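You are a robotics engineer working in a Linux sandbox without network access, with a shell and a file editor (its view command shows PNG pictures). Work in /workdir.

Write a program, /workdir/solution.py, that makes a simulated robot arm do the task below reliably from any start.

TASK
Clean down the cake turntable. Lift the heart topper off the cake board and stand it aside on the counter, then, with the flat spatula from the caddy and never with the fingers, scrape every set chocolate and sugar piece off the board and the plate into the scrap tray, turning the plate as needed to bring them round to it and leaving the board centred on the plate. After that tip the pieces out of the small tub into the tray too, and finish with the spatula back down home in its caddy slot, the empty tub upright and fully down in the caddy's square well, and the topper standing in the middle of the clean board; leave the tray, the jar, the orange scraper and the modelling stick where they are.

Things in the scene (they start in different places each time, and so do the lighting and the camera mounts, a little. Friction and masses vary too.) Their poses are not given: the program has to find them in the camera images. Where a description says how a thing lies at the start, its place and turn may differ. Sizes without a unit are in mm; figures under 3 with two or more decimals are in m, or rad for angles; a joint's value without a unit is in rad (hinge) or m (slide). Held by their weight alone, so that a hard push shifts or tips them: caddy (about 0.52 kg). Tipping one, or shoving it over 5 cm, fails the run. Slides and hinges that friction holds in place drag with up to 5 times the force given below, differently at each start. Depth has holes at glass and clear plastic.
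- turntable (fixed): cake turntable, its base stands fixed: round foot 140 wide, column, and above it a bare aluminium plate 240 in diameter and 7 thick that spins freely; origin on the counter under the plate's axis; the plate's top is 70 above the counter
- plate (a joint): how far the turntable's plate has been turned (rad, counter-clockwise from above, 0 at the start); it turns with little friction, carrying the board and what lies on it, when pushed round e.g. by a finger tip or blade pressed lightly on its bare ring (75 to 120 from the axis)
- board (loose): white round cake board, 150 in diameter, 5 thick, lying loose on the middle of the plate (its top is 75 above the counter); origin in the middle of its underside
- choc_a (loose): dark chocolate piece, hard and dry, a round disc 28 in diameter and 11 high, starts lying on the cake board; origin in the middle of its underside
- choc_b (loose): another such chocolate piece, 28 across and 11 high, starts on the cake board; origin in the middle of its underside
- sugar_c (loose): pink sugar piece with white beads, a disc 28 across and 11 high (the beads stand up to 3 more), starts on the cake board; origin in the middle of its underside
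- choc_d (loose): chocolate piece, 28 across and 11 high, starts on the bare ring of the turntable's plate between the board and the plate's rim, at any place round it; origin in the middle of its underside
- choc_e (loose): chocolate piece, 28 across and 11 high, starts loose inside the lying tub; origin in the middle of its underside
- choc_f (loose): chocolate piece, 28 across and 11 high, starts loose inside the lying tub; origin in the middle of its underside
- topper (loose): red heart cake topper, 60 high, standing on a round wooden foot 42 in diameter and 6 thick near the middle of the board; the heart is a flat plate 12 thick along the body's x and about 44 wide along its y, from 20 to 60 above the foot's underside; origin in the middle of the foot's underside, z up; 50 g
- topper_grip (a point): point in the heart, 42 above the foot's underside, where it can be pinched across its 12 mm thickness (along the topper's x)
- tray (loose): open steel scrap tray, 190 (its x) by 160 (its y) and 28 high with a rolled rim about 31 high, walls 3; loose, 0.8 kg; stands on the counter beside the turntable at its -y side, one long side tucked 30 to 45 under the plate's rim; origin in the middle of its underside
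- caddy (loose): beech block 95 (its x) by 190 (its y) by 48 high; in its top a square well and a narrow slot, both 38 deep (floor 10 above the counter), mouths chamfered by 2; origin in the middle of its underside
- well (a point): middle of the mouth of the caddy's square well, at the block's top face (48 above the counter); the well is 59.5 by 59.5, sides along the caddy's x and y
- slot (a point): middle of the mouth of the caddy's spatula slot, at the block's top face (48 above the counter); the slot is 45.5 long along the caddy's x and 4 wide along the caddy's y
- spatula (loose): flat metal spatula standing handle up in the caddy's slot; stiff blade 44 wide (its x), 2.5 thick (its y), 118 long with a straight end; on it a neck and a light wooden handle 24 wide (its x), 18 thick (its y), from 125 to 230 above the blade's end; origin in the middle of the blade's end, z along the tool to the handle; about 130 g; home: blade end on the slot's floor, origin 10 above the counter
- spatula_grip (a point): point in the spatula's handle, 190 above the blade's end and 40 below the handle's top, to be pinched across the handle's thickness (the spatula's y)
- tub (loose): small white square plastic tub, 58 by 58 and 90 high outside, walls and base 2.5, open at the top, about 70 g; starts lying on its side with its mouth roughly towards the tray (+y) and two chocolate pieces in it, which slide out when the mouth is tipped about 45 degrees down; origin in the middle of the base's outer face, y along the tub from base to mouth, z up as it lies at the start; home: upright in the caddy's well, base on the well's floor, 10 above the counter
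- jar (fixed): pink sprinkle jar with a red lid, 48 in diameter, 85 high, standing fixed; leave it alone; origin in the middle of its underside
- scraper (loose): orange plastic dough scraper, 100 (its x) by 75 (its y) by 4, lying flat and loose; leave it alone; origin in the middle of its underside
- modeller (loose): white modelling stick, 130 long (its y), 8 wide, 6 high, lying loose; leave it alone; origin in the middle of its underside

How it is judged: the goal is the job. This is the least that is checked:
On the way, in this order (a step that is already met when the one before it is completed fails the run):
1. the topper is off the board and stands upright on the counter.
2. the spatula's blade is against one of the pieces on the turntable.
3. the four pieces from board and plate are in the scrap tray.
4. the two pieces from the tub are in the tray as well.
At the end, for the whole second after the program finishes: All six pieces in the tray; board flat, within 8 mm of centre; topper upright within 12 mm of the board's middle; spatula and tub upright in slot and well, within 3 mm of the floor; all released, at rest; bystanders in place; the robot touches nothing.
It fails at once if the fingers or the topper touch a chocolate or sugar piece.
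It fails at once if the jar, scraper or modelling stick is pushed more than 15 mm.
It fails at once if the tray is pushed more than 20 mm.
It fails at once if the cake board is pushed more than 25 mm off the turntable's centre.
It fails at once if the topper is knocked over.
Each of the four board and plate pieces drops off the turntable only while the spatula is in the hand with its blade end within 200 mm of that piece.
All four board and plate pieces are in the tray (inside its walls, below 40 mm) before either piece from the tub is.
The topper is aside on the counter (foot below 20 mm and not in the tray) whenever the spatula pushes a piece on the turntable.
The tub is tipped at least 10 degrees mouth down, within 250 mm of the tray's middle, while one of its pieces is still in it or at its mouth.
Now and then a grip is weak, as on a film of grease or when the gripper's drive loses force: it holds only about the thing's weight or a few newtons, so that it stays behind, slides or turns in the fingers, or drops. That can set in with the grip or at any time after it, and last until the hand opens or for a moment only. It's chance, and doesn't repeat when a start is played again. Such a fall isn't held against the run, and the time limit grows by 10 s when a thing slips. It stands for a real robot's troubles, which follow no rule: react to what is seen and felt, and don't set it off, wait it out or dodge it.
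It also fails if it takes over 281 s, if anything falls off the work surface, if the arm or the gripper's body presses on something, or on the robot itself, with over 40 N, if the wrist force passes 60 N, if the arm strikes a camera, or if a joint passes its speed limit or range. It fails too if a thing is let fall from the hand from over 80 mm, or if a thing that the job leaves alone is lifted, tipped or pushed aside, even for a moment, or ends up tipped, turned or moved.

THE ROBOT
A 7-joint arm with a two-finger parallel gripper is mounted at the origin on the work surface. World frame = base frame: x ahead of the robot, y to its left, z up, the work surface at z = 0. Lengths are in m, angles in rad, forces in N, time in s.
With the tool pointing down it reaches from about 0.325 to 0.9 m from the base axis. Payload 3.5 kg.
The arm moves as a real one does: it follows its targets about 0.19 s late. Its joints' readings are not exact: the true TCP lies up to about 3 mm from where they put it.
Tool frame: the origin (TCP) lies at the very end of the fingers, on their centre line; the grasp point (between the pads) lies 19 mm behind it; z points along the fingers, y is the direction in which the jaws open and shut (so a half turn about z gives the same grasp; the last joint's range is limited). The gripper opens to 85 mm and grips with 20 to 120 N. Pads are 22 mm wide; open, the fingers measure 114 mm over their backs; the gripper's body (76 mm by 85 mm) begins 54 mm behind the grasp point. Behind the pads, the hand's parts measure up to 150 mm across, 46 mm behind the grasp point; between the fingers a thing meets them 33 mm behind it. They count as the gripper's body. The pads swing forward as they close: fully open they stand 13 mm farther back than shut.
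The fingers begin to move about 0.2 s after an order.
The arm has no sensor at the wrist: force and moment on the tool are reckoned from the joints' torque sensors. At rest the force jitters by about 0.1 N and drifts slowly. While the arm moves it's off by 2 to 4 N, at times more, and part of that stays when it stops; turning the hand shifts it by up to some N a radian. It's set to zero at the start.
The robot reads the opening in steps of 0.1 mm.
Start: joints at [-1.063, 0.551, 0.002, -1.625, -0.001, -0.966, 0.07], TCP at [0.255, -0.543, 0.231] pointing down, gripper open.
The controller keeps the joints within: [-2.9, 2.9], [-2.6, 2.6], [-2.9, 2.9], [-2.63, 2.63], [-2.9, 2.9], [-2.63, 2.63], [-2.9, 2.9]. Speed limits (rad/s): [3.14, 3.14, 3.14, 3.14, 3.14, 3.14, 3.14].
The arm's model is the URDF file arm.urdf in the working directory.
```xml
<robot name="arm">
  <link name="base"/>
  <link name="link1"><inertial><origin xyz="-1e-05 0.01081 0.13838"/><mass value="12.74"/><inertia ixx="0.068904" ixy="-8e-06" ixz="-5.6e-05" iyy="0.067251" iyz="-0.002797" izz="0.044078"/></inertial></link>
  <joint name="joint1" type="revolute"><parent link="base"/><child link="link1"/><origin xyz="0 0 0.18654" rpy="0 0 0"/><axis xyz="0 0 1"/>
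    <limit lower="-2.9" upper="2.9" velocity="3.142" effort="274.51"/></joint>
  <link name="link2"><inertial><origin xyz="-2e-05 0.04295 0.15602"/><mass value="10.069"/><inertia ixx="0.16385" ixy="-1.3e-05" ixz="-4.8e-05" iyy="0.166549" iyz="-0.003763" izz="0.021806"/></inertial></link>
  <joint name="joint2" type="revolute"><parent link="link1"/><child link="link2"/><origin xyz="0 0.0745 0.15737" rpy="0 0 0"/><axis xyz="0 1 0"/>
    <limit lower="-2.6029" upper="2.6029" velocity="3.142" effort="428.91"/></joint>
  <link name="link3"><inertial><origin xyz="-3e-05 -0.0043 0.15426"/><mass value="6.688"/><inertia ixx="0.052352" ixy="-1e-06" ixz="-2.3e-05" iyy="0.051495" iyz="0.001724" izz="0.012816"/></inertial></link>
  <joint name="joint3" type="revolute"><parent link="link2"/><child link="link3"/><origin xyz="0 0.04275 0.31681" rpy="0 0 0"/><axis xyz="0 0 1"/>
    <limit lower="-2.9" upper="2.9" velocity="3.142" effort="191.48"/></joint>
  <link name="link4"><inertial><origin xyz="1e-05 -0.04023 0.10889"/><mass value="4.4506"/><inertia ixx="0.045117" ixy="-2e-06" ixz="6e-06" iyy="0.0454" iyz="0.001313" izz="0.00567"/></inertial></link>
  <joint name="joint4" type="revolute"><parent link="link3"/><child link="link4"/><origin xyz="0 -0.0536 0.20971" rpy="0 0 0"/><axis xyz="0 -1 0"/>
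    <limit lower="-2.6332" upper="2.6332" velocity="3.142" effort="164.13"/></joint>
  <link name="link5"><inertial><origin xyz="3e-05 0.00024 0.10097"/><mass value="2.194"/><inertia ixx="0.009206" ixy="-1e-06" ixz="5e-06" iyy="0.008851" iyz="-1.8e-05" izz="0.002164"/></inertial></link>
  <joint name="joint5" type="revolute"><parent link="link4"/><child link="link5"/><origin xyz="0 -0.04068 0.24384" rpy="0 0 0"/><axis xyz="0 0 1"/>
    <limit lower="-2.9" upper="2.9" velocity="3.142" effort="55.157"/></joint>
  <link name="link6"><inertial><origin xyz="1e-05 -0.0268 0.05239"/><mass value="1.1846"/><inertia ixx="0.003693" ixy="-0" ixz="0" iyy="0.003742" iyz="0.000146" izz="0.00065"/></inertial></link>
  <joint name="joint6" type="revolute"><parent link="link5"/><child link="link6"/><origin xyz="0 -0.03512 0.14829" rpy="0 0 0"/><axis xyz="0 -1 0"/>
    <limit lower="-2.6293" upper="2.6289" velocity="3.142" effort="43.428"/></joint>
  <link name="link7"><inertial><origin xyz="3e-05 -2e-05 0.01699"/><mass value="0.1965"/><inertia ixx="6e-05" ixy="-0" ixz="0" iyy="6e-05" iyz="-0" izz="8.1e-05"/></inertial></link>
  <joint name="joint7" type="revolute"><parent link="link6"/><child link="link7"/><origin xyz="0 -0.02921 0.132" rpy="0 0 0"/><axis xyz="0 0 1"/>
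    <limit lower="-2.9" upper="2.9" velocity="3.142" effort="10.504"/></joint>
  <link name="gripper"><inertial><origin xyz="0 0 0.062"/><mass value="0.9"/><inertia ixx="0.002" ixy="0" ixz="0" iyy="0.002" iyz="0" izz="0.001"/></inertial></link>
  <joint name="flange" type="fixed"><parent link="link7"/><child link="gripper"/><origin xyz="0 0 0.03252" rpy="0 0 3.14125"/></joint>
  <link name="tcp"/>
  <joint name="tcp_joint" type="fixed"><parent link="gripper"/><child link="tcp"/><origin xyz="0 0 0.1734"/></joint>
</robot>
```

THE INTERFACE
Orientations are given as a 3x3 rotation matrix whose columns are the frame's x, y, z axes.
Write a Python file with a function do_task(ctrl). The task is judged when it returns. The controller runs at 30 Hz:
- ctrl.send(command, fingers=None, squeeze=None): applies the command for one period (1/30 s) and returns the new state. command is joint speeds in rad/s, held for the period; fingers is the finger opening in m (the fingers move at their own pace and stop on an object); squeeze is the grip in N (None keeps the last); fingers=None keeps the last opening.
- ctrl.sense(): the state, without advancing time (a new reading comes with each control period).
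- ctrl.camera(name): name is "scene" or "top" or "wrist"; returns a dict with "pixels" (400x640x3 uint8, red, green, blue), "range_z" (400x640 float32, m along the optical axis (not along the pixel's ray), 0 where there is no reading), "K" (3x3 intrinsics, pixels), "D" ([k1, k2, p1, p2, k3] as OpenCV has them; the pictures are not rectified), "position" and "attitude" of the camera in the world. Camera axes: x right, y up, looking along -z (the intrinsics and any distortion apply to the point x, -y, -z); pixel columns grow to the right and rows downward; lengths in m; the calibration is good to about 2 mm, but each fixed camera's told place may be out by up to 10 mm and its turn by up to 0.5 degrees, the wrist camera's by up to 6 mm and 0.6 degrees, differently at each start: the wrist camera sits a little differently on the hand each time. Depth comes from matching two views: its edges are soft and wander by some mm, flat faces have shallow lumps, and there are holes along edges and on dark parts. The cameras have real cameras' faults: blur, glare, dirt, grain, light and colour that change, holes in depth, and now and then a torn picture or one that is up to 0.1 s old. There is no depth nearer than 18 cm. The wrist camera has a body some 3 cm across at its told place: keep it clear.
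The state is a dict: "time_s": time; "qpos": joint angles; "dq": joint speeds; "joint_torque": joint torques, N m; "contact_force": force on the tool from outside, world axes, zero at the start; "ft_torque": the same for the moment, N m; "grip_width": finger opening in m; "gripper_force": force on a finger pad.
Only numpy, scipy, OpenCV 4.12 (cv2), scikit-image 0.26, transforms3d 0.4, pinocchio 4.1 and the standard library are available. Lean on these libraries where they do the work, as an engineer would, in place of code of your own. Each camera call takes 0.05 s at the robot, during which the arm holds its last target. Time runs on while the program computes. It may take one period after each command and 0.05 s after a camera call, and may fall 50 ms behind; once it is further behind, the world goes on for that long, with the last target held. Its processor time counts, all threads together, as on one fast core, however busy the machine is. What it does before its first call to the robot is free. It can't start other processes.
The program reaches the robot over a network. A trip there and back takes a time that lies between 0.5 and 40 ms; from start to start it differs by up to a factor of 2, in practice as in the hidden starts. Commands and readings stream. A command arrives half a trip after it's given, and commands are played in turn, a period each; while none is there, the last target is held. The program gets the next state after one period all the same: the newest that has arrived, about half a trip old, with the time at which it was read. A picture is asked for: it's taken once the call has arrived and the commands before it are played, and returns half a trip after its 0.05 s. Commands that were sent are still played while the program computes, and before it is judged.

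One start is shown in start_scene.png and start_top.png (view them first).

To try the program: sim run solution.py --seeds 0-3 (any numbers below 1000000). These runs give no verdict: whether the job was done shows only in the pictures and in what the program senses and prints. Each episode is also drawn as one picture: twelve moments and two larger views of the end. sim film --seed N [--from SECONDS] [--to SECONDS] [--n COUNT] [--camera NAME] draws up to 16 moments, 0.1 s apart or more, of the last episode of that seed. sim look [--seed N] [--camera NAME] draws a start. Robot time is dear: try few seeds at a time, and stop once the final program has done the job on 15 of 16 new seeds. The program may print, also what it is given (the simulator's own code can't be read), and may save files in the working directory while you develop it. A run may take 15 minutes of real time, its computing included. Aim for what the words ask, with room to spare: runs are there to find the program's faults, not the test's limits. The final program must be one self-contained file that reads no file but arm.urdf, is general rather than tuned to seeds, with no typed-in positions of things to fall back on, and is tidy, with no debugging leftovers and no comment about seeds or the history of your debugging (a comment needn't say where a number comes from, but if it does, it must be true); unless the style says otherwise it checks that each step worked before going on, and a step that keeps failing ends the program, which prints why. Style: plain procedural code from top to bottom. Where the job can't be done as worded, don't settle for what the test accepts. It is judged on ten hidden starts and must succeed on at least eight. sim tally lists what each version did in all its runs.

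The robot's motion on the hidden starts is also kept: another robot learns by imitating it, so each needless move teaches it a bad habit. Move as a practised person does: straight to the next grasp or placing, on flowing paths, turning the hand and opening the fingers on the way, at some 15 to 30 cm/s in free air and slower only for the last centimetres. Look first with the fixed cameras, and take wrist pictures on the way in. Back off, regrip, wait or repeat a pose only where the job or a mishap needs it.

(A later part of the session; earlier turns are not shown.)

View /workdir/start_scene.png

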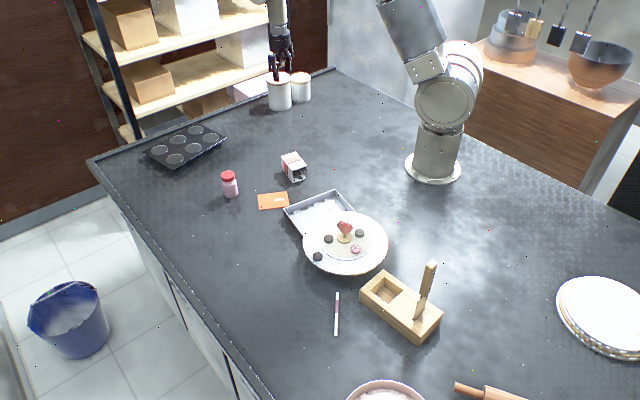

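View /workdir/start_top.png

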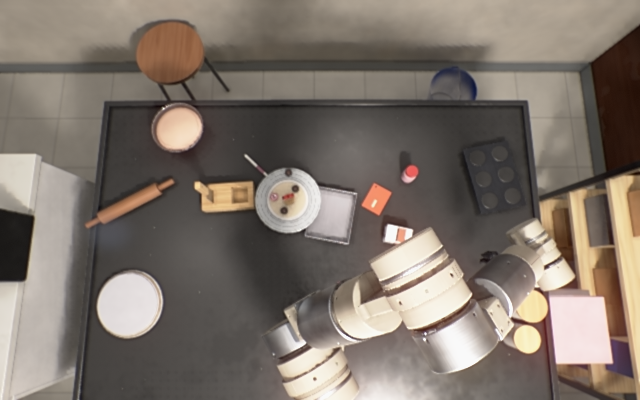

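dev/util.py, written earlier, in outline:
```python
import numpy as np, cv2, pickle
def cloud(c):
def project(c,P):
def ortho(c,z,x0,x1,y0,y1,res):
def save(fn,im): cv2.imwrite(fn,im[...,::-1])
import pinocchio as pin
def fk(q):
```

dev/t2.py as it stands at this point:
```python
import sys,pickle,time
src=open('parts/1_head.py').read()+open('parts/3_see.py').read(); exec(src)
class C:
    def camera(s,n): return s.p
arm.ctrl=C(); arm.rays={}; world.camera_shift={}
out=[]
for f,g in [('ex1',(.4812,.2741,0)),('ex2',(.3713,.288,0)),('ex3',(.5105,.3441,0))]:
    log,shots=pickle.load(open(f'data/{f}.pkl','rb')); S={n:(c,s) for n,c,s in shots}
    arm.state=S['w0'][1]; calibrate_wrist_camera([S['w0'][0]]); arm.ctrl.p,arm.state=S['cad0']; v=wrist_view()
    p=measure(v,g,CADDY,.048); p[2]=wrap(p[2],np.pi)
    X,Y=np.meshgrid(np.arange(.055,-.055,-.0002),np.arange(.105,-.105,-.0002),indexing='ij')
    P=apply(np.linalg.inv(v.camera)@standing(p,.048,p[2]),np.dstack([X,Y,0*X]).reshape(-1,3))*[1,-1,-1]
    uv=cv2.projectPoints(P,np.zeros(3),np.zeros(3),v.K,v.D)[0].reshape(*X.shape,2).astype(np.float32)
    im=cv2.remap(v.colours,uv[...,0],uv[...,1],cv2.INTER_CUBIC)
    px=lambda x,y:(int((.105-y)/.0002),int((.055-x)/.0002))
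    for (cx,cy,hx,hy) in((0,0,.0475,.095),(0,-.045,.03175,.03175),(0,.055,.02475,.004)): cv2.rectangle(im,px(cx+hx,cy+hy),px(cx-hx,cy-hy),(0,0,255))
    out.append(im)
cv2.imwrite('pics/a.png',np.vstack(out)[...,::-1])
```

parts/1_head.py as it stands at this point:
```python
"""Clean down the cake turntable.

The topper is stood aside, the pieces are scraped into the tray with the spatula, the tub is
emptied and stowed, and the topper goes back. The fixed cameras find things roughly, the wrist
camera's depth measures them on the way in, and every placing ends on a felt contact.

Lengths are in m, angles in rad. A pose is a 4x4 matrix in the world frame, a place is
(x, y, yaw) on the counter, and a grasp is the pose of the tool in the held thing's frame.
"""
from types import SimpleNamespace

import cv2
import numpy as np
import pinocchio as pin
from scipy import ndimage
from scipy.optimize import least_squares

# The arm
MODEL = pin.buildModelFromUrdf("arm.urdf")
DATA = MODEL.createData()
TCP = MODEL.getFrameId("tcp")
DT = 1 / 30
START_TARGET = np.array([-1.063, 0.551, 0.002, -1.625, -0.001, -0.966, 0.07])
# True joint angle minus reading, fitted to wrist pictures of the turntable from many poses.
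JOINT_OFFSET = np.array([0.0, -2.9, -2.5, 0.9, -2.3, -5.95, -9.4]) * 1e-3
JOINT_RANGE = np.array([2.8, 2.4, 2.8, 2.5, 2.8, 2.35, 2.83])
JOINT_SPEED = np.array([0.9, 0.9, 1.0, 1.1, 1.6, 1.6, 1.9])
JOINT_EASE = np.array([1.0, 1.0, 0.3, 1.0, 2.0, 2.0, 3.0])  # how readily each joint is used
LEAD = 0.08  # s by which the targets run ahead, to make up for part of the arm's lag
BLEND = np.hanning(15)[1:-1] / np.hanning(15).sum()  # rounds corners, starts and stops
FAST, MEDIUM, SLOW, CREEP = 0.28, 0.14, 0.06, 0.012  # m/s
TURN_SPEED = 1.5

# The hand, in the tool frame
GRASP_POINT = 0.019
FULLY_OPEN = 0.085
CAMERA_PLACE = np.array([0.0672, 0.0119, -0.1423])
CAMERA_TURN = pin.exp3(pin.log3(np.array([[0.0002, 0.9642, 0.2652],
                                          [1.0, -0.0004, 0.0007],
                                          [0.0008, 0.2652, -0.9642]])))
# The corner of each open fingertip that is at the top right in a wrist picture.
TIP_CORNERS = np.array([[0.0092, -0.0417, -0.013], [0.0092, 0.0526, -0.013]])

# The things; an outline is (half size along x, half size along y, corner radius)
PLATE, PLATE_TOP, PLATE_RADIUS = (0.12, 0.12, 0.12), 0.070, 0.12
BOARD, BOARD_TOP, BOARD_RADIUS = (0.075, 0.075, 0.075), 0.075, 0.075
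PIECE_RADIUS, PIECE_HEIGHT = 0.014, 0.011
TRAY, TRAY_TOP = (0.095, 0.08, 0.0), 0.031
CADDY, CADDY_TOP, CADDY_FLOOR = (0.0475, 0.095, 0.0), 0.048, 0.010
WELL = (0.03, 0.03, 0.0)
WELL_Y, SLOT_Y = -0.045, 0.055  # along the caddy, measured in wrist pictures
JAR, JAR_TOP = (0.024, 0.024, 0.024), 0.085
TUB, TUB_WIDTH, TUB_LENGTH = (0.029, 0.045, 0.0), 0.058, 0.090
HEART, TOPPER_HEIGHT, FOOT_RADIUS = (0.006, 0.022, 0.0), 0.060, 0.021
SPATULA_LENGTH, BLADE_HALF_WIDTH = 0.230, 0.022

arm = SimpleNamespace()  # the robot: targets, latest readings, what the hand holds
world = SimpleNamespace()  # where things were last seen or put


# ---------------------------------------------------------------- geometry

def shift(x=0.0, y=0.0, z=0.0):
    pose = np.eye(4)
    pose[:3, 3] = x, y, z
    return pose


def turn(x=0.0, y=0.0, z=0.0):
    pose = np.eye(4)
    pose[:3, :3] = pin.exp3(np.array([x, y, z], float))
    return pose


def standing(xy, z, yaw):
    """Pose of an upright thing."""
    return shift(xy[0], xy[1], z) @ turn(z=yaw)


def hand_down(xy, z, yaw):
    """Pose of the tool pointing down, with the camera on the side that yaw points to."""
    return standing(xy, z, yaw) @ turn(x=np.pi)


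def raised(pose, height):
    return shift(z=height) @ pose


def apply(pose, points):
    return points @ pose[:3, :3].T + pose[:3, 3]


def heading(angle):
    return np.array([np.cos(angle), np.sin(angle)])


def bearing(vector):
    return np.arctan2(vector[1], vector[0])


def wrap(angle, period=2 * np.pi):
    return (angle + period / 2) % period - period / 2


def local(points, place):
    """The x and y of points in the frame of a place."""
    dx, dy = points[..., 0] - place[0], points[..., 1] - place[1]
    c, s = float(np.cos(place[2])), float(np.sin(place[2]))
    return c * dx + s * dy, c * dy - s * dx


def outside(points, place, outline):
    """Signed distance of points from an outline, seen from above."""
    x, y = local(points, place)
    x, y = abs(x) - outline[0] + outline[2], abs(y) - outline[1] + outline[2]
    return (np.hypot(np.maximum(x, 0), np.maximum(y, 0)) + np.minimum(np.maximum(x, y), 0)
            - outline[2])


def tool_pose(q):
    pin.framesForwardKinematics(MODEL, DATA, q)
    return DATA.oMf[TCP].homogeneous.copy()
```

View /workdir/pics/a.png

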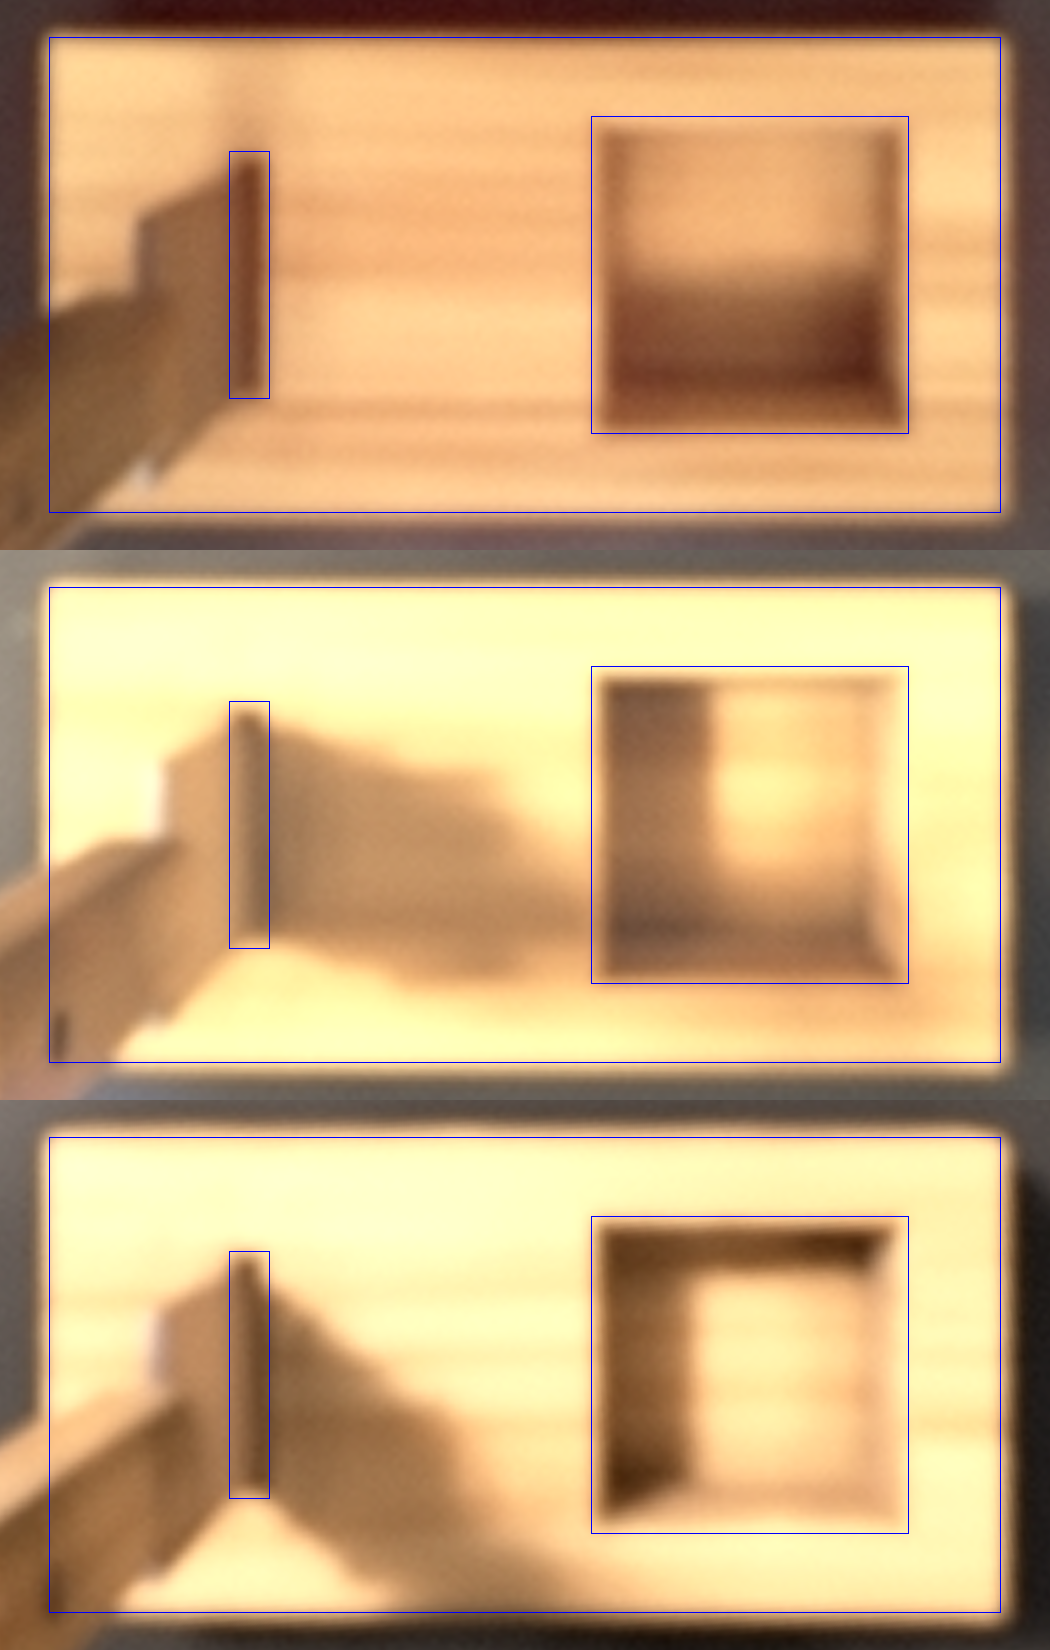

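```bash
cd /workdir; cat > parts/2_move.py <<'E'

# ---------------------------------------------------------------- planning paths

def track(q, pose, stride):
    """Joints near q that reach a tool pose; the spare joint drifts to a plain posture."""
    drift = -0.4 * stride * np.sign(q) * np.clip((abs(q) - JOINT_RANGE + 0.4) / 0.2, 0, 2)
    drift[2] -= 0.5 * stride * q[2]
    drift[6] = 0.0
    for _ in range(6):
        now = tool_pose(q)
        error = np.concatenate([pose[:3, 3] - now[:3, 3], pin.log3(pose[:3, :3] @ now[:3, :3].T)])
        if abs(error).max() < 3e-5:
            return q
        jacobian = pin.computeFrameJacobian(MODEL, DATA, q, TCP, pin.LOCAL_WORLD_ALIGNED)
        eased = jacobian * JOINT_EASE
        q = q + drift + eased.T @ np.linalg.solve(eased @ jacobian.T + 1e-6 * np.eye(6),
                                                  error - jacobian @ drift)
        drift = np.zeros(7)
    return None


def plan_leg(q, goal, speed, frame, long_way=False):
    """Joints and durations that take a frame on the tool straight to goal, or None."""
    start, to_tool = tool_pose(q) @ frame, np.linalg.inv(frame)
    travel = goal[:3, 3] - start[:3, 3]
    rotation = pin.log3(goal[:3, :3] @ start[:3, :3].T)
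    if long_way:
        rotation *= 1 - 2 * np.pi / np.linalg.norm(rotation)
    length, angle = np.linalg.norm(travel), np.linalg.norm(rotation)
    n = int(max(length / 0.02, angle / 0.1)) + 1
    joints, durations, pose = [], [], np.eye(4)
    for share in np.arange(1, n + 1) / n:
        pose[:3, :3] = pin.exp3(share * rotation) @ start[:3, :3]
        pose[:3, 3] = start[:3, 3] + share * travel
        previous, q = q, track(q, pose @ to_tool, max(5 * length, angle) / n)
        if q is None or (abs(q) > JOINT_RANGE).any() or abs(q - previous).max() > 0.5:
            if not long_way and angle > 1.5:
                return plan_leg(joints[0] if False else plan_leg.start, goal, speed, frame, True)
            return None
        joints.append(q)
        durations.append(max(length / speed / n, angle / TURN_SPEED / n,
                             (abs(q - previous) / JOINT_SPEED).max()))
    return joints, durations


E
cat > parts/2_move.py <<'E'

# ---------------------------------------------------------------- planning paths

def track(q, pose, stride):
    """Joints near q that reach a tool pose; the spare freedom drifts to a plain posture."""
    drift = -0.4 * stride * np.sign(q) * np.clip((abs(q) - JOINT_RANGE + 0.4) / 0.2, 0, 2)
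    drift[2] -= 0.5 * stride * q[2]
    drift[6] = 0.0
    for _ in range(6):
        now = tool_pose(q)
        error = np.concatenate([pose[:3, 3] - now[:3, 3], pin.log3(pose[:3, :3] @ now[:3, :3].T)])
        if abs(error).max() < 3e-5:
            return q
        jacobian = pin.computeFrameJacobian(MODEL, DATA, q, TCP, pin.LOCAL_WORLD_ALIGNED)
        eased = jacobian * JOINT_EASE
        q = q + drift + eased.T @ np.linalg.solve(eased @ jacobian.T + 1e-6 * np.eye(6),
                                                  error - jacobian @ drift)
        drift = np.zeros(7)
    return None


def plan_leg(first, goal, speed, grasp, long_way=False):
    """Joints and durations that take the held frame straight to goal, or None."""
    start = tool_pose(first) @ np.linalg.inv(grasp)
    travel = goal[:3, 3] - start[:3, 3]
    rotation = pin.log3(goal[:3, :3] @ start[:3, :3].T)
    if long_way:
        rotation *= 1 - 2 * np.pi / np.linalg.norm(rotation)
    length, angle = np.linalg.norm(travel), np.linalg.norm(rotation)
    n = int(max(length / 0.015, angle / 0.1)) + 1
    q, joints, durations, pose = first, [], [], np.eye(4)
    for share in np.arange(1, n + 1) / n:
        pose[:3, :3] = pin.exp3(share * rotation) @ start[:3, :3]
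        pose[:3, 3] = start[:3, 3] + share * travel
        previous, q = q, track(q, pose @ grasp, max(5 * length, angle) / n)
        if q is None or (abs(q) > JOINT_RANGE).any() or abs(q - previous).max() > 0.5:
            wrist_ran_out = q is not None and abs(q[6]) > JOINT_RANGE[6]
            if wrist_ran_out and 1.0 < angle and not long_way:
                return plan_leg(first, goal, speed, grasp, long_way=True)
            return None
        joints.append(q)
        durations.append(max(length / speed / n, angle / TURN_SPEED / n,
                             (abs(q - previous) / JOINT_SPEED).max(), 1e-6))
    return joints, durations


def plan(waypoints, grasp=np.eye(4), start=None):
    """Path through (pose, speed) waypoints of the held frame, or None if it can't be followed."""
    joints, durations = [arm.q if start is None else start], [0.0]
    for goal, speed in waypoints:
        leg = plan_leg(joints[-1], goal, speed, grasp)
        if leg is None:
            return None
        joints += leg[0]
        durations += leg[1]
    return SimpleNamespace(joints=np.array(joints), times=np.cumsum(durations))


def hand_balls(opening):
    """Balls (x, y, z, radius) in the tool frame that cover the hand and its camera."""
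    half, back = opening / 2, 0.013 * (opening / FULLY_OPEN) ** 2
    balls = [(0, 0, -0.112, 0.046), (0, 0, -0.15, 0.046), (0, 0, -0.19, 0.05),
             (*CAMERA_PLACE, 0.026)]
    for side in (-1, 1):
        balls += [(0, side * (half + 0.004), -0.011 - back, 0.011),
                  (0, side * (half + 0.006), -0.032 - back, 0.013),
                  (0, side * (0.040 + 0.45 * half), -0.075, 0.016),
                  (0, side * (0.018 + 0.8 * half), -0.050 - back, 0.015),
                  (0.024, side * 0.026, -0.088, 0.016), (-0.024, side * 0.026, -0.088, 0.016)]
    return np.array(balls)


def gap(centres, radii, obstacles):
    """Least distance from balls to the counter and to obstacles (place, outline, height)."""
    least = (centres[..., 2] - radii).min()
    for place, outline, height in obstacles:
        across, above = outside(centres, place, outline), centres[..., 2] - height
        distance = np.where(above > 0, np.hypot(np.maximum(across, 0), above), across)
        least = min(least, (distance - radii).min())
    return least


def clearance(path, balls, obstacles):
    """Least gap along a path between obstacles and the wrist, the forearm and balls on the tool."""
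    hand, wrist = [], []
    for q in path.joints[::-2]:
        hand.append(apply(tool_pose(q), balls[:, :3]))
        wrist.append([DATA.oMi[joint].translation.copy() for joint in (7, 6, 5)])
    hand, wrist, radii = np.array(hand), np.array(wrist), np.array([0.06, 0.09, 0.08])
    column = [((0, 0, 0), (0.11, 0.11, 0.11), 0.45)]
    return min(gap(hand, balls[:, 3], obstacles + column), gap(wrist, radii, obstacles + column))


def obstacles_except(*names):
    return [shape for name, shape in world.obstacles.items() if name not in names]


def price(path, balls, obstacles):
    """A path's duration plus a charge for passing close to things; infinite if it won't do."""
    room = -1 if path is None else clearance(path, balls, obstacles)
    return path.times[-1] + 300 * max(0.012 - room, 0) if room > 0 else np.inf

E
cat > parts/tubplan.py <<'E'

LIP = shift(y=TUB_LENGTH, z=-TUB_WIDTH / 2)  # the lower edge of the mouth, in the tub's frame
TUB_OPENING = 0.076
POUR_TILT = np.radians(62)


def tub_grasp(lean):
    """Across the tub near its mouth, the hand leaning to the mouth and the camera to the base."""
    depth = (0.027 - 0.024 * np.sin(lean)) / np.cos(lean)
    return (shift(y=TUB_LENGTH - 0.024, z=TUB_WIDTH / 2 - depth) @ turn(x=-lean)
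            @ hand_down((0, 0), 0, -np.pi / 2) @ shift(z=GRASP_POINT))


def balls_with_tub(grasp):
    corners = [(x, y, z) for x in (-0.021, 0.021) for y in (0.008, 0.045, 0.082)
               for z in (-0.021, 0.021)]
    held = apply(np.linalg.inv(grasp), np.array(corners))
    return np.vstack([hand_balls(TUB_WIDTH), np.c_[held, np.full(len(held), 0.011)]])


def tray_middle():
    """The middle of the part of the tray that the plate doesn't cover."""
    return world.tray[:2] + 0.016 * heading(bearing(world.tray[:2] - world.plate[:2]))


def plan_pour(start, grasp):
    """Cheapest path that takes the lifted tub over the tray and tips it; and its price."""
    lip = (tool_pose(start) @ np.linalg.inv(grasp)) @ LIP
    at_lip, balls, obstacles = np.linalg.inv(LIP) @ grasp, balls_with_tub(grasp), obstacles_except("tub")
    best, best_price = None, np.inf
    for swing in np.radians([0, 30, -30, 60, -60, 90, -90, 120, -120, 150, -150, 180]):
        yaw = bearing(lip[:3, 1]) - np.pi / 2 + swing
        spot = tray_middle() - 0.015 * heading(yaw + np.pi / 2)
        for height in (0.048, 0.065):
            level = standing(spot, height, yaw)
            ready, tipped = level @ turn(x=-0.25), level @ turn(x=-POUR_TILT)
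            ends = np.array([apply(pose @ at_lip, balls[:, :3]) for pose in (ready, tipped)])
            if gap(ends, balls[:, 3], obstacles) < 0.004 or abs(swing) / TURN_SPEED + 1 > best_price:
                continue
            over = standing(spot, max(lip[2, 3], 0.1), yaw)
            path = plan([(over, 0.22), (ready, MEDIUM), (tipped, MEDIUM)], at_lip, start)
            cost = price(path, balls, obstacles) + 30 * (height - 0.048)
            if cost < best_price:
                best, best_price = path, cost
    return best, best_price


def tub_home(side):
    return (standing(world.caddy, CADDY_FLOOR, world.caddy[2]) @ shift(y=WELL_Y)
            @ turn(z=side * np.pi / 2) @ turn(x=np.pi / 2))


def plan_stow(start, grasp):
    """Cheapest path that brings the tub upright over the well; its home there; and the price."""
    middle = shift(y=TUB_LENGTH / 2)
    at_middle, balls, obstacles = np.linalg.inv(middle) @ grasp, balls_with_tub(grasp), obstacles_except("tub")
    now = tool_pose(start) @ np.linalg.inv(at_middle)
    clear = raised(now, max(0.19 - now[2, 3], 0))
    best, best_home, best_price = None, None, np.inf
    for side in (0, -1, 1):
        home = tub_home(side)
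        path = plan([(clear, FAST), (raised(home @ middle, 0.13), FAST),
                     (raised(home @ middle, 0.06), 0.2)], at_middle, start)
        down = path and plan([(home, SLOW)], grasp, path.joints[-1])
        cost = price(path, balls, obstacles) + price(down, hand_balls(TUB_OPENING), obstacles)
        if cost < best_price:
            best, best_home, best_price = path, home, cost
    return best, best_home, best_price
E
cat > dev/t3.py <<'E'
import sys,pickle,time
exec(''.join(open('parts/'+f).read() for f in('1_head.py','2_move.py','tubplan.py')))
np.set_printoptions(precision=2,suppress=True,linewidth=200)
# tt, tray dir, caddy, tub, jar
L=[((.578,-.005),0,(.58,.328,-.09),(.583,-.36,-10),(.667,-.363)),((.6,-.067),0,(.481,.274,-.32),(.567,-.427,-32),(.76,-.24)),((.574,.013),22,(.371,.288,-.15),(.438,-.308,3),(.65,-.34)),
((.512,.047),8,(.51,.344,-.25),(.408,-.456,90),(.625,-.297)),((.537,.138),25,(.445,.45,0),(.367,-.413,120),(.64,-.29)),((.665,-.045),0,(.445,.205,-.15),(.495,-.243,90),(.565,-.365)),
((.588,-.028),8,(.525,.245,-.15),(.41,-.272,90),(.615,-.365)),((.62,-.045),-28,(.475,.305,0),(.448,-.383,110),(.672,-.338)),((.5,-.03),-17,(.403,.335,-.33),(.542,-.39,90),(.608,-.28)),
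((.61,.03),12,(.482,.355,-.3),(.54,-.368,50),(.657,-.297)),((.645,.017),-3,(.465,.29,0),(.425,-.3,35),(.642,-.323)),((.598,.017),18,(.388,.3,-.35),(.497,-.413,60),(.628,-.333))]
def layout(l):
    tt,d,cad,tub,jar=l; d=np.radians(d)
    world.plate=np.r_[tt,0]; world.tray=np.r_[tt+0.1625*heading(d-np.pi/2),d]; world.caddy=np.array(cad)
    world.obstacles=dict(plate=(world.plate,PLATE,.075),tray=(world.tray,TRAY,TRAY_TOP),caddy=(world.caddy,CADDY,.048),jar=((*jar,0),JAR,.085),spat=((*(cad[:2]+SLOT_Y*heading(cad[2]+np.pi/2)),cad[2]),(.022,.012,0),.24))
if __name__=='__main__':
 for k,l in enumerate(L):
  layout(l); tub=l[3]
  for yaw in ([tub[2]] if abs(tub[2])<45 else [tub[2],tub[2]-180]):
    T=standing(tub[:2],.029,np.radians(yaw))@shift(y=-.045); line=f'{k} yaw {yaw:4d}'
    for lean in(10,20,30,40):
        t=time.time(); g=tub_grasp(np.radians(lean)); q0=plan([(hand_down((.5,0),.35,0),FAST)],start=START_TARGET).joints[-1]
        p=plan([(raised(T,.15),FAST)],g,q0)
        if p is None: line+=f' | {lean}: nohover'; continue
        p2=plan([(T,FAST)],g,p.joints[-1]); c0=clearance(p2,hand_balls(TUB_OPENING),obstacles_except())
        up=plan([(raised(T,.1),FAST)],g,p2.joints[-1]); pour,c1=plan_pour(up.joints[-1],g)
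        if pour is None: line+=f' | {lean}: {c0*1e3:3.0f} nopour'; continue
        st,home,c2=plan_stow(pour.joints[-1],g); a=(tool_pose(pour.joints[-1]))[:3,2]
        line+=f' | {lean}: {c0*1e3:3.0f} pour {c1:4.1f}({pour.times[-1]:3.1f}) az{np.degrees(bearing(-a)):5.0f} stow {c2:4.1f} {np.nan if st is None else np.degrees(bearing(home[:3,2])):5.0f} t{time.time()-t:.2f}'
    print(line)
E
python3 dev/t3.py
```

```text
0 yaw  -10 | 10:  -6 pour  2.2(1.7) az   20 stow  inf   nan t0.04 | 20:  -0 pour  3.0(2.5) az  170 stow  inf   nan t0.03 | 30:   6 nopour | 40:   8 nopour
1 yaw  -32 | 10:  26 pour  2.1(1.6) az   28 stow  5.6   -18 t0.04 | 20:  29 pour  3.2(2.7) az  178 stow  inf   nan t0.03 | 30:  32 nopour | 40:  34 nopour
Traceback (most recent call last):
  File "/workdir/dev/t3.py", line 22, in <module>
    p2=plan([(T,FAST)],g,p.joints[-1]); c0=clearance(p2,hand_balls(TUB_OPENING),obstacles_except())
                                           ~~~~~~~~~^^^^^^^^^^^^^^^^^^^^^^^^^^^^^^^^^^^^^^^^^^^^^^^
  File "<string>", line 209, in clearance
AttributeError: 'NoneType' object has no attribute 'joints'
```

```bash
cd /workdir; cat > dev/t4.py <<'E'
from t3 import *
rng=np.random.default_rng(0)
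def gik(T):
    ref=np.array([bearing(T[:2,3]),.6,0,-1.7,0,-.8,0]); best=None
    for i in range(6):
        def r(q):
            n=tool_pose(q); return np.r_[100*(T[:3,3]-n[:3,3]),30*pin.log3(T[:3,:3]@n[:3,:3].T),(q-ref)*[.1,.1,.1,.1,.02,.02,.01]]
        o=least_squares(r,np.clip(ref+rng.normal(0,.7,7)*[.5,.3,1,.3,2,1,2],-2.3,2.3),bounds=(-JOINT_RANGE,JOINT_RANGE),max_nfev=60)
        if best is None or o.cost<best.cost: best=o
    return best.x,abs(best.fun[:6]).max()<.05
for k in (0,2,3,5,8):
  layout(L[k])
  for lean in(10,20,30):
    g=tub_grasp(np.radians(lean))
    for side in(0,-1,1):
        q,ok=gik(tub_home(side)@g); P=SimpleNamespace(joints=q[None])
        print(k,lean,side,ok,q,{n:int(1e3*clearance(P,hand_balls(.076),[o])) for n,o in world.obstacles.items() if n in('plate','caddy','spat')},int(1e3*clearance(P,hand_balls(.076),[])))
E
python3 dev/t4.py
```

```text
0 10 0 True [-0.04  1.24 -0.09 -1.6   1.56 -1.48  0.3 ] {'plate': -26, 'caddy': 5, 'spat': 5} 5
0 10 -1 True [ 0.68  1.24  0.04 -2.28 -2.36 -1.69  0.24] {'plate': 5, 'caddy': 5, 'spat': 5} 5
0 10 1 False [-0.06  1.55  1.29 -0.65 -0.24 -2.35  1.11] {'plate': 14, 'caddy': 8, 'spat': 14} 14
0 20 0 True [-0.01  1.14 -0.1  -1.65  1.52 -1.32  0.37] {'plate': -1, 'caddy': 17, 'spat': 29} 29
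0 20 -1 True [ 0.66  1.12  0.03 -2.31 -2.42 -1.45  0.18] {'plate': 29, 'caddy': 17, 'spat': 29} 29
0 20 1 False [-0.01  1.52  1.28 -0.58 -0.38 -2.35  1.  ] {'plate': 30, 'caddy': 18, 'spat': 30} 30
0 30 0 True [ 0.04  1.04 -0.11 -1.68  1.45 -1.15  0.47] {'plate': -4, 'caddy': 18, 'spat': 53} 53
0 30 -1 True [ 0.63  1.    0.02 -2.32 -2.46 -1.19  0.11] {'plate': 53, 'caddy': 18, 'spat': 32} 53
0 30 1 True [ 0.18  1.41  0.59 -0.53 -0.01 -2.17  0.68] {'plate': 53, 'caddy': 18, 'spat': 32} 53
2 10 0 True [-0.06  1.38 -0.27 -2.1   1.58 -1.66 -0.32] {'plate': 5, 'caddy': 5, 'spat': 5} 5
2 10 -1 True [ 1.46  1.38 -0.19 -2.5  -1.82 -1.3   0.77] {'plate': 5, 'caddy': 5, 'spat': 5} 5
2 10 1 True [ 0.26  1.3   0.12 -1.25  0.44 -1.89  0.35] {'plate': 5, 'caddy': 5, 'spat': 5} 5
2 20 0 True [-0.03  1.25 -0.29 -2.16  1.62 -1.5  -0.25] {'plate': 29, 'caddy': 17, 'spat': 29} 29
2 20 -1 True [ 1.59  1.34 -0.48 -2.5  -2.11 -0.93  0.86] {'plate': 29, 'caddy': 17, 'spat': 29} 29
2 20 1 True [ 0.29  1.2   0.09 -1.33  0.41 -1.74  0.33] {'plate': 29, 'caddy': 17, 'spat': 29} 29
2 30 0 True [ 0.03  1.12 -0.3  -2.21  1.65 -1.33 -0.16] {'plate': 53, 'caddy': 18, 'spat': 53} 53
2 30 -1 True [ 1.45  1.13 -0.21 -2.3   1.28  0.91 -2.77] {'plate': 53, 'caddy': 18, 'spat': 32} 53
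2 30 1 True [ 0.32  1.11  0.06 -1.43  0.39 -1.58  0.32] {'plate': 53, 'caddy': 18, 'spat': 32} 53
3 10 0 True [ 0.03  1.27 -0.18 -1.91  1.8  -1.57  0.01] {'plate': -33, 'caddy': 5, 'spat': 5} 5
3 10 -1 True [ 0.89  1.22  0.14 -2.28 -1.95 -1.65  0.29] {'plate': 5, 'caddy': 5, 'spat': 5} 5
3 10 1 True [ 0.18  1.44  0.36 -0.72  0.45 -2.15  0.72] {'plate': 5, 'caddy': 5, 'spat': 5} 5
3 20 0 True [ 0.07  1.15 -0.2  -1.96  1.79 -1.39  0.08] {'plate': -17, 'caddy': 17, 'spat': 29} 29
3 20 -1 True [ 0.87  1.1   0.12 -2.33 -2.   -1.43  0.22] {'plate': 29, 'caddy': 17, 'spat': 29} 29
3 20 1 True [ 0.2   1.34  0.3  -0.84  0.39 -1.99  0.65] {'plate': 29, 'caddy': 17, 'spat': 29} 29
3 30 0 True [ 0.12  1.04 -0.2  -1.98  1.77 -1.19  0.19] {'plate': -18, 'caddy': 18, 'spat': 53} 53
3 30 -1 True [ 0.92  0.99 -0.01 -2.32 -2.06 -1.12  0.18] {'plate': 53, 'caddy': 18, 'spat': 32} 53
3 30 1 True [ 0.23  1.24  0.24 -0.96  0.35 -1.82  0.59] {'plate': 53, 'caddy': 18, 'spat': 32} 53
5 10 0 True [-0.25  1.28 -0.2  -1.9   1.42 -1.58 -0.07] {'plate': 5, 'caddy': 5, 'spat': 5} 5
5 10 -1 True [ 1.27  1.52 -0.22 -2.29  1.19  1.36 -2.43] {'plate': 5, 'caddy': 5, 'spat': 5} 5
5 10 1 True [ 0.1   1.34  0.21 -1.09  0.28 -2.04  0.39] {'plate': 5, 'caddy': 5, 'spat': 5} 5
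5 20 0 True [-0.21  1.17 -0.22 -1.96  1.42 -1.43 -0.01] {'plate': 29, 'caddy': 17, 'spat': 29} 29
5 20 -1 True [ 1.4   1.6  -0.8  -2.5  -2.65 -1.02  1.3 ] {'plate': 29, 'caddy': 17, 'spat': 29} 29
5 20 1 True [ 0.12  1.25  0.18 -1.18  0.25 -1.87  0.35] {'plate': 29, 'caddy': 17, 'spat': 29} 29
5 30 0 True [-0.16  1.06 -0.23 -2.01  1.43 -1.26  0.07] {'plate': 53, 'caddy': 18, 'spat': 53} 53
5 30 -1 True [ 1.04  1.17 -0.07 -2.45  0.94  1.24 -2.65] {'plate': 53, 'caddy': 18, 'spat': 32} 53
5 30 1 True [ 0.14  1.15  0.14 -1.28  0.23 -1.7   0.32] {'plate': 42, 'caddy': 18, 'spat': 32} 53
8 10 0 True [ 0.07  1.42 -0.26 -2.19  1.86 -1.79 -0.35] {'plate': -5, 'caddy': 5, 'spat': 5} 5
8 10 -1 True [ 1.11  1.22  0.22 -2.35 -1.6  -1.62  0.41] {'plate': 5, 'caddy': 5, 'spat': 5} 5
8 10 1 True [ 0.25  1.31  0.11 -1.2   0.6  -1.87  0.45] {'plate': 5, 'caddy': 5, 'spat': 5} 5
8 20 0 True [ 0.1   1.29 -0.29 -2.26  1.91 -1.61 -0.27] {'plate': 29, 'caddy': 17, 'spat': 29} 29
8 20 -1 True [ 1.1   1.1   0.2  -2.41 -1.68 -1.42  0.35] {'plate': 29, 'caddy': 17, 'spat': 29} 29
8 20 1 True [ 0.27  1.21  0.08 -1.28  0.56 -1.72  0.43] {'plate': 29, 'caddy': 17, 'spat': 29} 29
8 30 0 True [ 0.16  1.14 -0.31 -2.29  1.95 -1.4  -0.16] {'plate': 53, 'caddy': 18, 'spat': 53} 53
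8 30 -1 True [ 1.07  0.98  0.16 -2.44 -1.75 -1.22  0.28] {'plate': 53, 'caddy': 18, 'spat': 32} 53
8 30 1 True [ 0.31  1.12  0.06 -1.37  0.53 -1.57  0.42] {'plate': 53, 'caddy': 18, 'spat': 32} 53
```

```bash
cd /workdir; cat > dev/t5.py <<'E'
from util import *
pts=[]
for s in range(12):
    d=pickle.load(open(f'data/s{s}.pkl','rb'))
    for n in('top','scene'):
        P,ok=cloud(d[n][0]); pts.append((d['s']['qpos'],P[ok&(P[...,2]>.2)&(P[...,2]<1.1)&(np.hypot(P[...,0],P[...,1])<.8)]))
pts=pts[2:6]
for s in range(4):
    log,shots=pickle.load(open(f'data/ex{s}.pkl','rb')); n,c,st=shots[-1]; P,ok=cloud(c); pts.append((st['qpos'],P[ok&(P[...,2]>.26)&(np.hypot(P[...,0],P[...,1])<.8)]))
out=[]
for j in(5,6):
  ims=[np.full((700,700,3),255,np.uint8) for i in range(3)]
  for k,(q,P) in enumerate(pts):
    fk(q); T=DATA.oMi[j].homogeneous; L=(P-T[:3,3])@T[:3,:3]; L=L[(abs(L[:,:2])<.34).all(1)&(L[:,2]>-.24)&(L[:,2]<.44)]; L[:,2]-=.1
    for im,(a,b) in zip(ims,((0,2),(1,2))):
        im[(350-L[:,b]*1e3).astype(int),(350+L[:,a]*1e3).astype(int)]=(255,0,0) if k<4 else (0,0,255)
  for im in ims:
    for g in range(0,700,50): im[g,::3]=0; im[::3,g]=0
    cv2.circle(im,(350,450),5,(0,160,0),-1)
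  out.append(np.hstack(ims[:2]))
save('pics/a.png',np.vstack(out))
E
python3 dev/t5.py
```

View /workdir/pics/a.png

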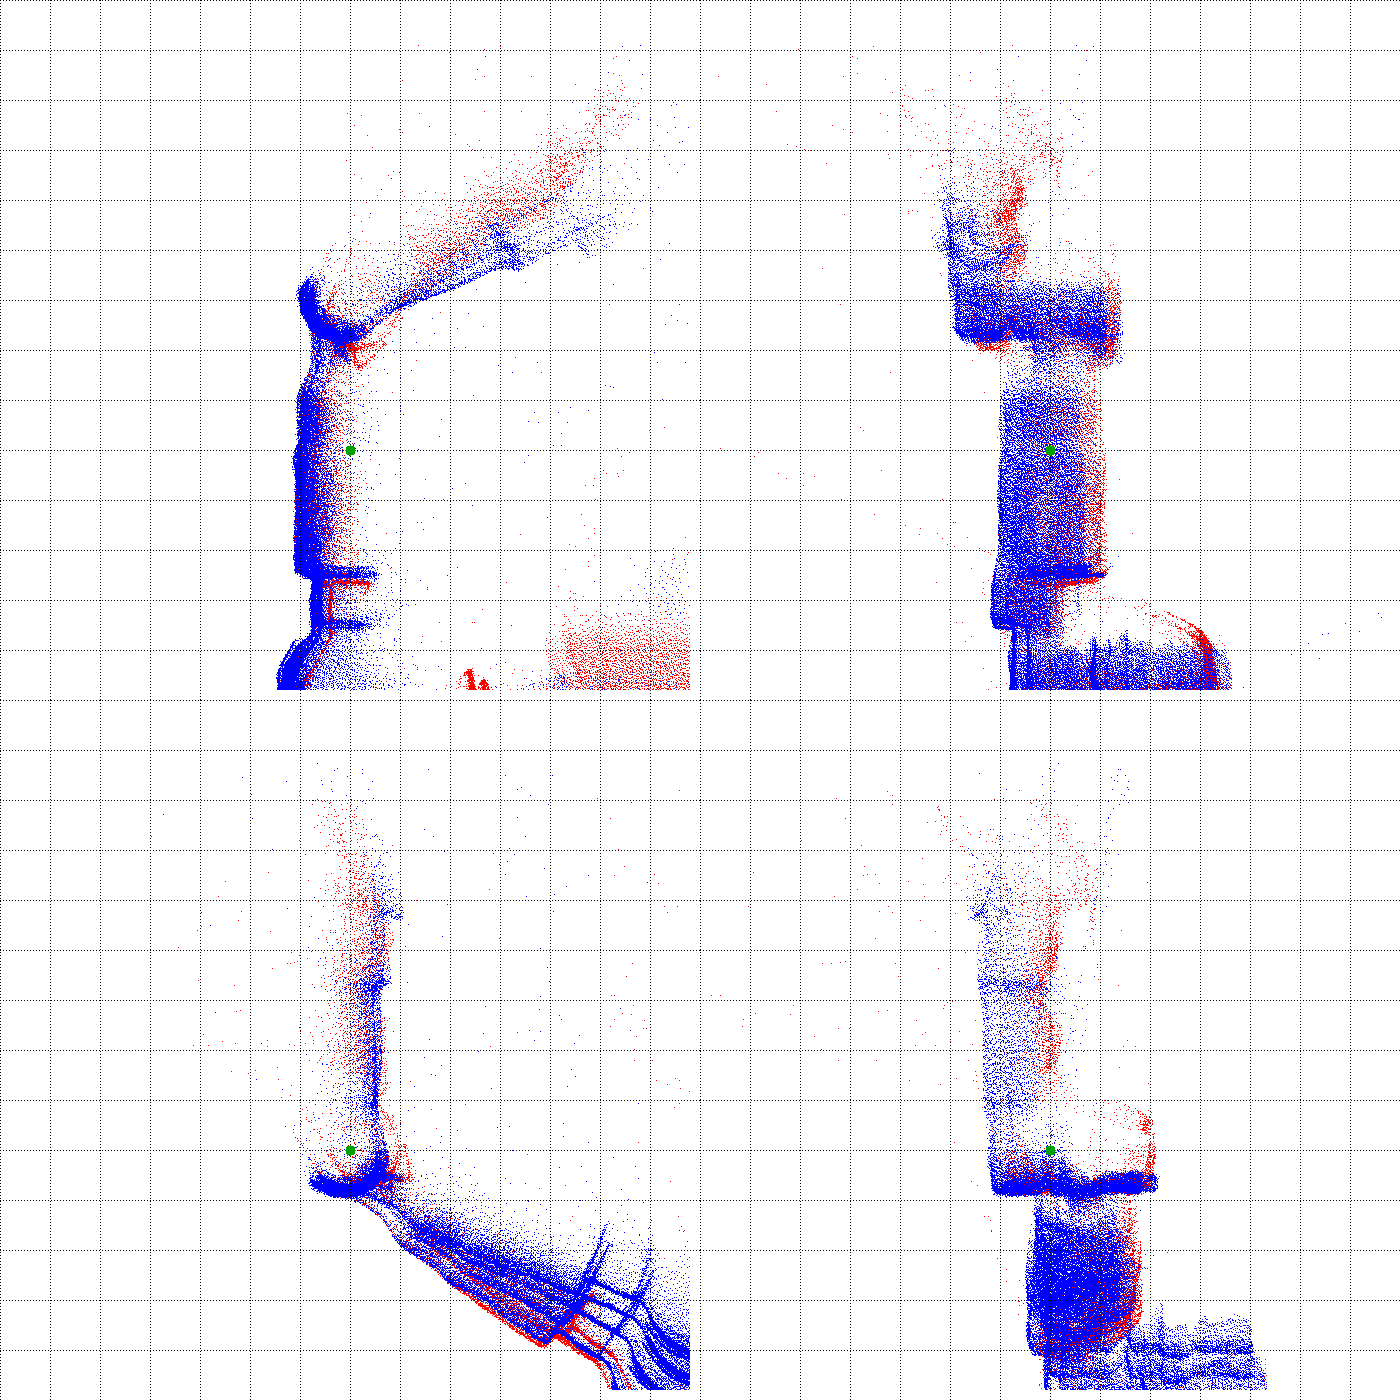

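```bash
cd /workdir; python3 - <<'E'
s=open('parts/2_move.py').read()
a=s.index("def clearance("); b=s.index("def obstacles_except")
s=s[:a]+'''def clearance(path, balls, obstacles):
    """Least gap along a path between obstacles and the forearm, the wrist and balls on the tool."""
    centres = [np.vstack([apply(tool_pose(q), balls[:, :3]),
                          apply(DATA.oMi[6].homogeneous, WRIST_BALLS[:, :3]),
                          apply(DATA.oMi[5].homogeneous, FOREARM_BALLS[:, :3])])
               for q in path.joints[::-2]]
    radii = np.r_[balls[:, 3], WRIST_BALLS[:, 3], FOREARM_BALLS[:, 3]]
    return gap(np.array(centres), radii, obstacles + [ARM_COLUMN])


'''+s[b:]
a=s.index("def hand_balls(")
s=s[:a]+'''def postures(pose):
    """Different sets of joint angles that reach a tool pose."""
    found = []
    wrist = apply(pose, np.array([0, 0, -0.34]))
    for roll, pitch in ((0.0, -1.5), (-1.8, -1.3), (1.5, -1.3), (1.2, 1.2), (-1.2, 1.2)):
        q = np.array([bearing(wrist), 1.0, 0.0, -1.8, roll, pitch, 0.0])
        start = tool_pose(q)
        q[6] = bearing(start[:3, :2].T @ pose[:3, 0])
        start = pin.SE3(tool_pose(q))
        for share in np.r_[np.linspace(0.125, 1, 8), np.ones(4)]:
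            if q is not None:
                q = track(q, pin.SE3.Interpolate(start, pin.SE3(pose), share).homogeneous, 0.15)
        if q is not None:
            q = wrap(q)
            if (abs(q) < JOINT_RANGE).all() and all(abs(q - other).max() > 0.5 for other in found):
                found.append(q)
    return found


def swing(first, last):
    """Path that moves every joint evenly from one posture to another."""
    travel = np.linalg.norm((tool_pose(last) - tool_pose(first))[:3, 3])
    duration = max(travel / FAST, (abs(last - first) / JOINT_SPEED).max())
    return SimpleNamespace(joints=np.linspace(first, last, 31), times=np.linspace(0, duration, 31))


def joined(*paths):
    joints, times = paths[0].joints, paths[0].times
    for path in paths[1:]:
        joints = np.vstack([joints, path.joints[1:]])
        times = np.r_[times, times[-1] + path.times[1:]]
    return SimpleNamespace(joints=joints, times=times)


'''+s[a:]
open('parts/2_move.py','w').write(s)
s=open('parts/1_head.py').read()
s=s.replace("TURN_SPEED = 1.5\n",'''TURN_SPEED = 1.5
# Balls (x, y, z, radius) that cover links 6 and 5, and the arm's column as an obstacle
WRIST_BALLS = np.array([[0, -0.03, 0, 0.056], [0, 0.025, 0, 0.052], [0, 0.075, 0, 0.056],
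                        [0, -0.029, 0.07, 0.046], [0, -0.029, 0.13, 0.046]])
FOREARM_BALLS = np.array([[0, 0, 0.05, 0.058], [0, 0, -0.06, 0.06]])
ARM_COLUMN = ((0, 0, 0), (0.12, 0.12, 0.12), 0.45)
''')
open('parts/1_head.py','w').write(s)
s=open('parts/tubplan.py').read()
s=s[:s.index("def plan_stow")]+'''def plan_stow(start, grasp):
    """Cheapest path that brings the tub upright over the well; its home there; and the price."""
    balls, obstacles = balls_with_tub(grasp), obstacles_except("tub")
    tool = tool_pose(start)
    rise = plan([(raised(tool, max(0.2 - tool[2, 3], 0.01)), FAST)], start=start)
    best, best_home, best_price = None, None, np.inf
    for side in (0, -1, 1) if rise else ():
        home = tub_home(side)
        if gap(apply(home @ grasp, balls[:-12, :3]), balls[:-12, 3], obstacles) < 0.004:
            continue
        for q in postures(raised(home, 0.12) @ grasp):
            lower = plan([(raised(home, 0.055), 0.2)], grasp, q)
            down = lower and plan([(home, SLOW)], grasp, lower.joints[-1])
            path = down and joined(rise, swing(rise.joints[-1], q), lower)
            cost = price(path, balls, obstacles) + price(down, hand_balls(TUB_OPENING), obstacles)
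            if cost < best_price:
                best, best_home, best_price = path, home, cost
    return best, best_home, best_price
'''
s=s.replace("radians(62)","radians(60)")
open('parts/tubplan.py','w').write(s)
s=open('dev/t3.py').read()
s=s.replace("c0=clearance(p2","\n        if p2 is None: line+=f' | {lean}: nograsp'; continue\n        c0=clearance(p2").replace("in(10,20,30,40)","in(12,20,28)").replace(" t{time.time()-t:.2f}"," t{time.time()-t:.2f}")
open('dev/t3.py','w').write(s)
E
python3 dev/t3.py
```

```text
0 yaw  -10 | 12:  -5 pour  2.1(1.3) az   50 stow  4.2   175 t0.04 | 20:  -0 pour  3.0(2.5) az  170 stow  inf   nan t0.03 | 28:   5 nopour
1 yaw  -32 | 12:  27 pour  2.1(1.5) az   28 stow  4.0   -18 t0.04 | 20:  29 pour  2.7(2.7) az  178 stow  inf   nan t0.04 | 28:  31 nopour
2 yaw    3 | 12:  27 pour  2.2(2.2) az   33 stow  4.1    -9 t0.05 | 20: nograsp | 28: nograsp
3 yaw   90 | 12:  27 pour  3.3(2.8) az   30 stow  3.8   -14 t0.06 | 20:  29 pour  3.8(2.9) az   30 stow  3.5   -14 t0.04 | 28:  31 pour  5.6(3.3) az   30 stow  4.9   166 t0.04
3 yaw  -90 | 12:  27 pour  3.0(2.2) az   60 stow  5.1   -14 t0.04 | 20:  29 pour  4.0(3.9) az -150 stow  inf   nan t0.03 | 28:  31 nopour
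4 yaw  120 | 12:  27 pour  3.6(3.6) az   30 stow  4.0    -0 t0.06 | 20:  29 pour  5.4(3.7) az -180 stow  inf   nan t0.04 | 28:  31 nopour
4 yaw  -60 | 12:  27 pour  3.4(2.6) az   60 stow  4.4    -0 t0.05 | 20:  29 pour  3.4(3.4) az -150 stow  3.3    -0 t0.05 | 28:  31 nopour
5 yaw   90 | 12:  27 pour  2.7(2.2) az  150 stow  3.8   171 t0.04 | 20:  29 pour  2.9(2.9) az  180 stow  inf   nan t0.04 | 28:  31 nopour
5 yaw  -90 | 12: nohover | 20: nohover | 28: nohover
6 yaw   90 | 12:  27 pour  3.0(2.2) az   90 stow  inf   nan t0.04 | 20:  29 pour  3.9(3.1) az   30 stow  3.4    -9 t0.03 | 28: nograsp
6 yaw  -90 | 12:  27 pour  2.2(1.7) az   30 stow  3.8    -9 t0.03 | 20: nograsp | 28: nohover
7 yaw  110 | 12:  27 pour  2.3(2.2) az  140 stow  inf   nan t0.03 | 20:  29 pour  2.8(2.3) az  140 stow  inf   nan t0.04 | 28:  31 pour  3.1(2.6) az  140 stow  inf   nan t0.03
7 yaw  -70 | 12:  27 pour  2.3(1.5) az   50 stow  4.2    -0 t0.04 | 20:  29 pour  3.3(2.8) az  140 stow  inf   nan t0.04 | 28:  31 nopour
8 yaw   90 | 12:  27 pour  2.9(2.1) az  120 stow  inf   nan t0.05 | 20:  29 nopour | 28:  31 pour  3.8(3.3) az    0 stow  3.4   -19 t0.03
8 yaw  -90 | 12:  23 pour  4.0(3.2) az  120 stow  inf   nan t0.04 | 20:  19 nopour | 28:  16 nopour
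9 yaw   50 | 12:  27 pour  2.6(1.8) az   80 stow  6.7  -107 t0.05 | 20:  29 pour  3.3(2.4) az  170 stow  inf   nan t0.04 | 28:  31 pour  2.8(2.8) az -160 stow  3.4   -17 t0.04
9 yaw -130 | 12: nohover | 20: nohover | 28: nohover
10 yaw   35 | 12:  27 pour  2.5(2.5) az -175 stow  inf   nan t0.05 | 20:  29 pour  2.5(2.5) az -175 stow  inf   nan t0.04 | 28: nohover
11 yaw   60 | 12:  27 pour  2.9(2.1) az   60 stow  4.4   -20 t0.06 | 20:  29 pour  3.3(2.7) az -180 stow  inf   nan t0.05 | 28:  31 pour  3.6(2.8) az  180 stow  inf   nan t0.04
11 yaw -120 | 12: nohover | 20: nohover | 28: nohover
```

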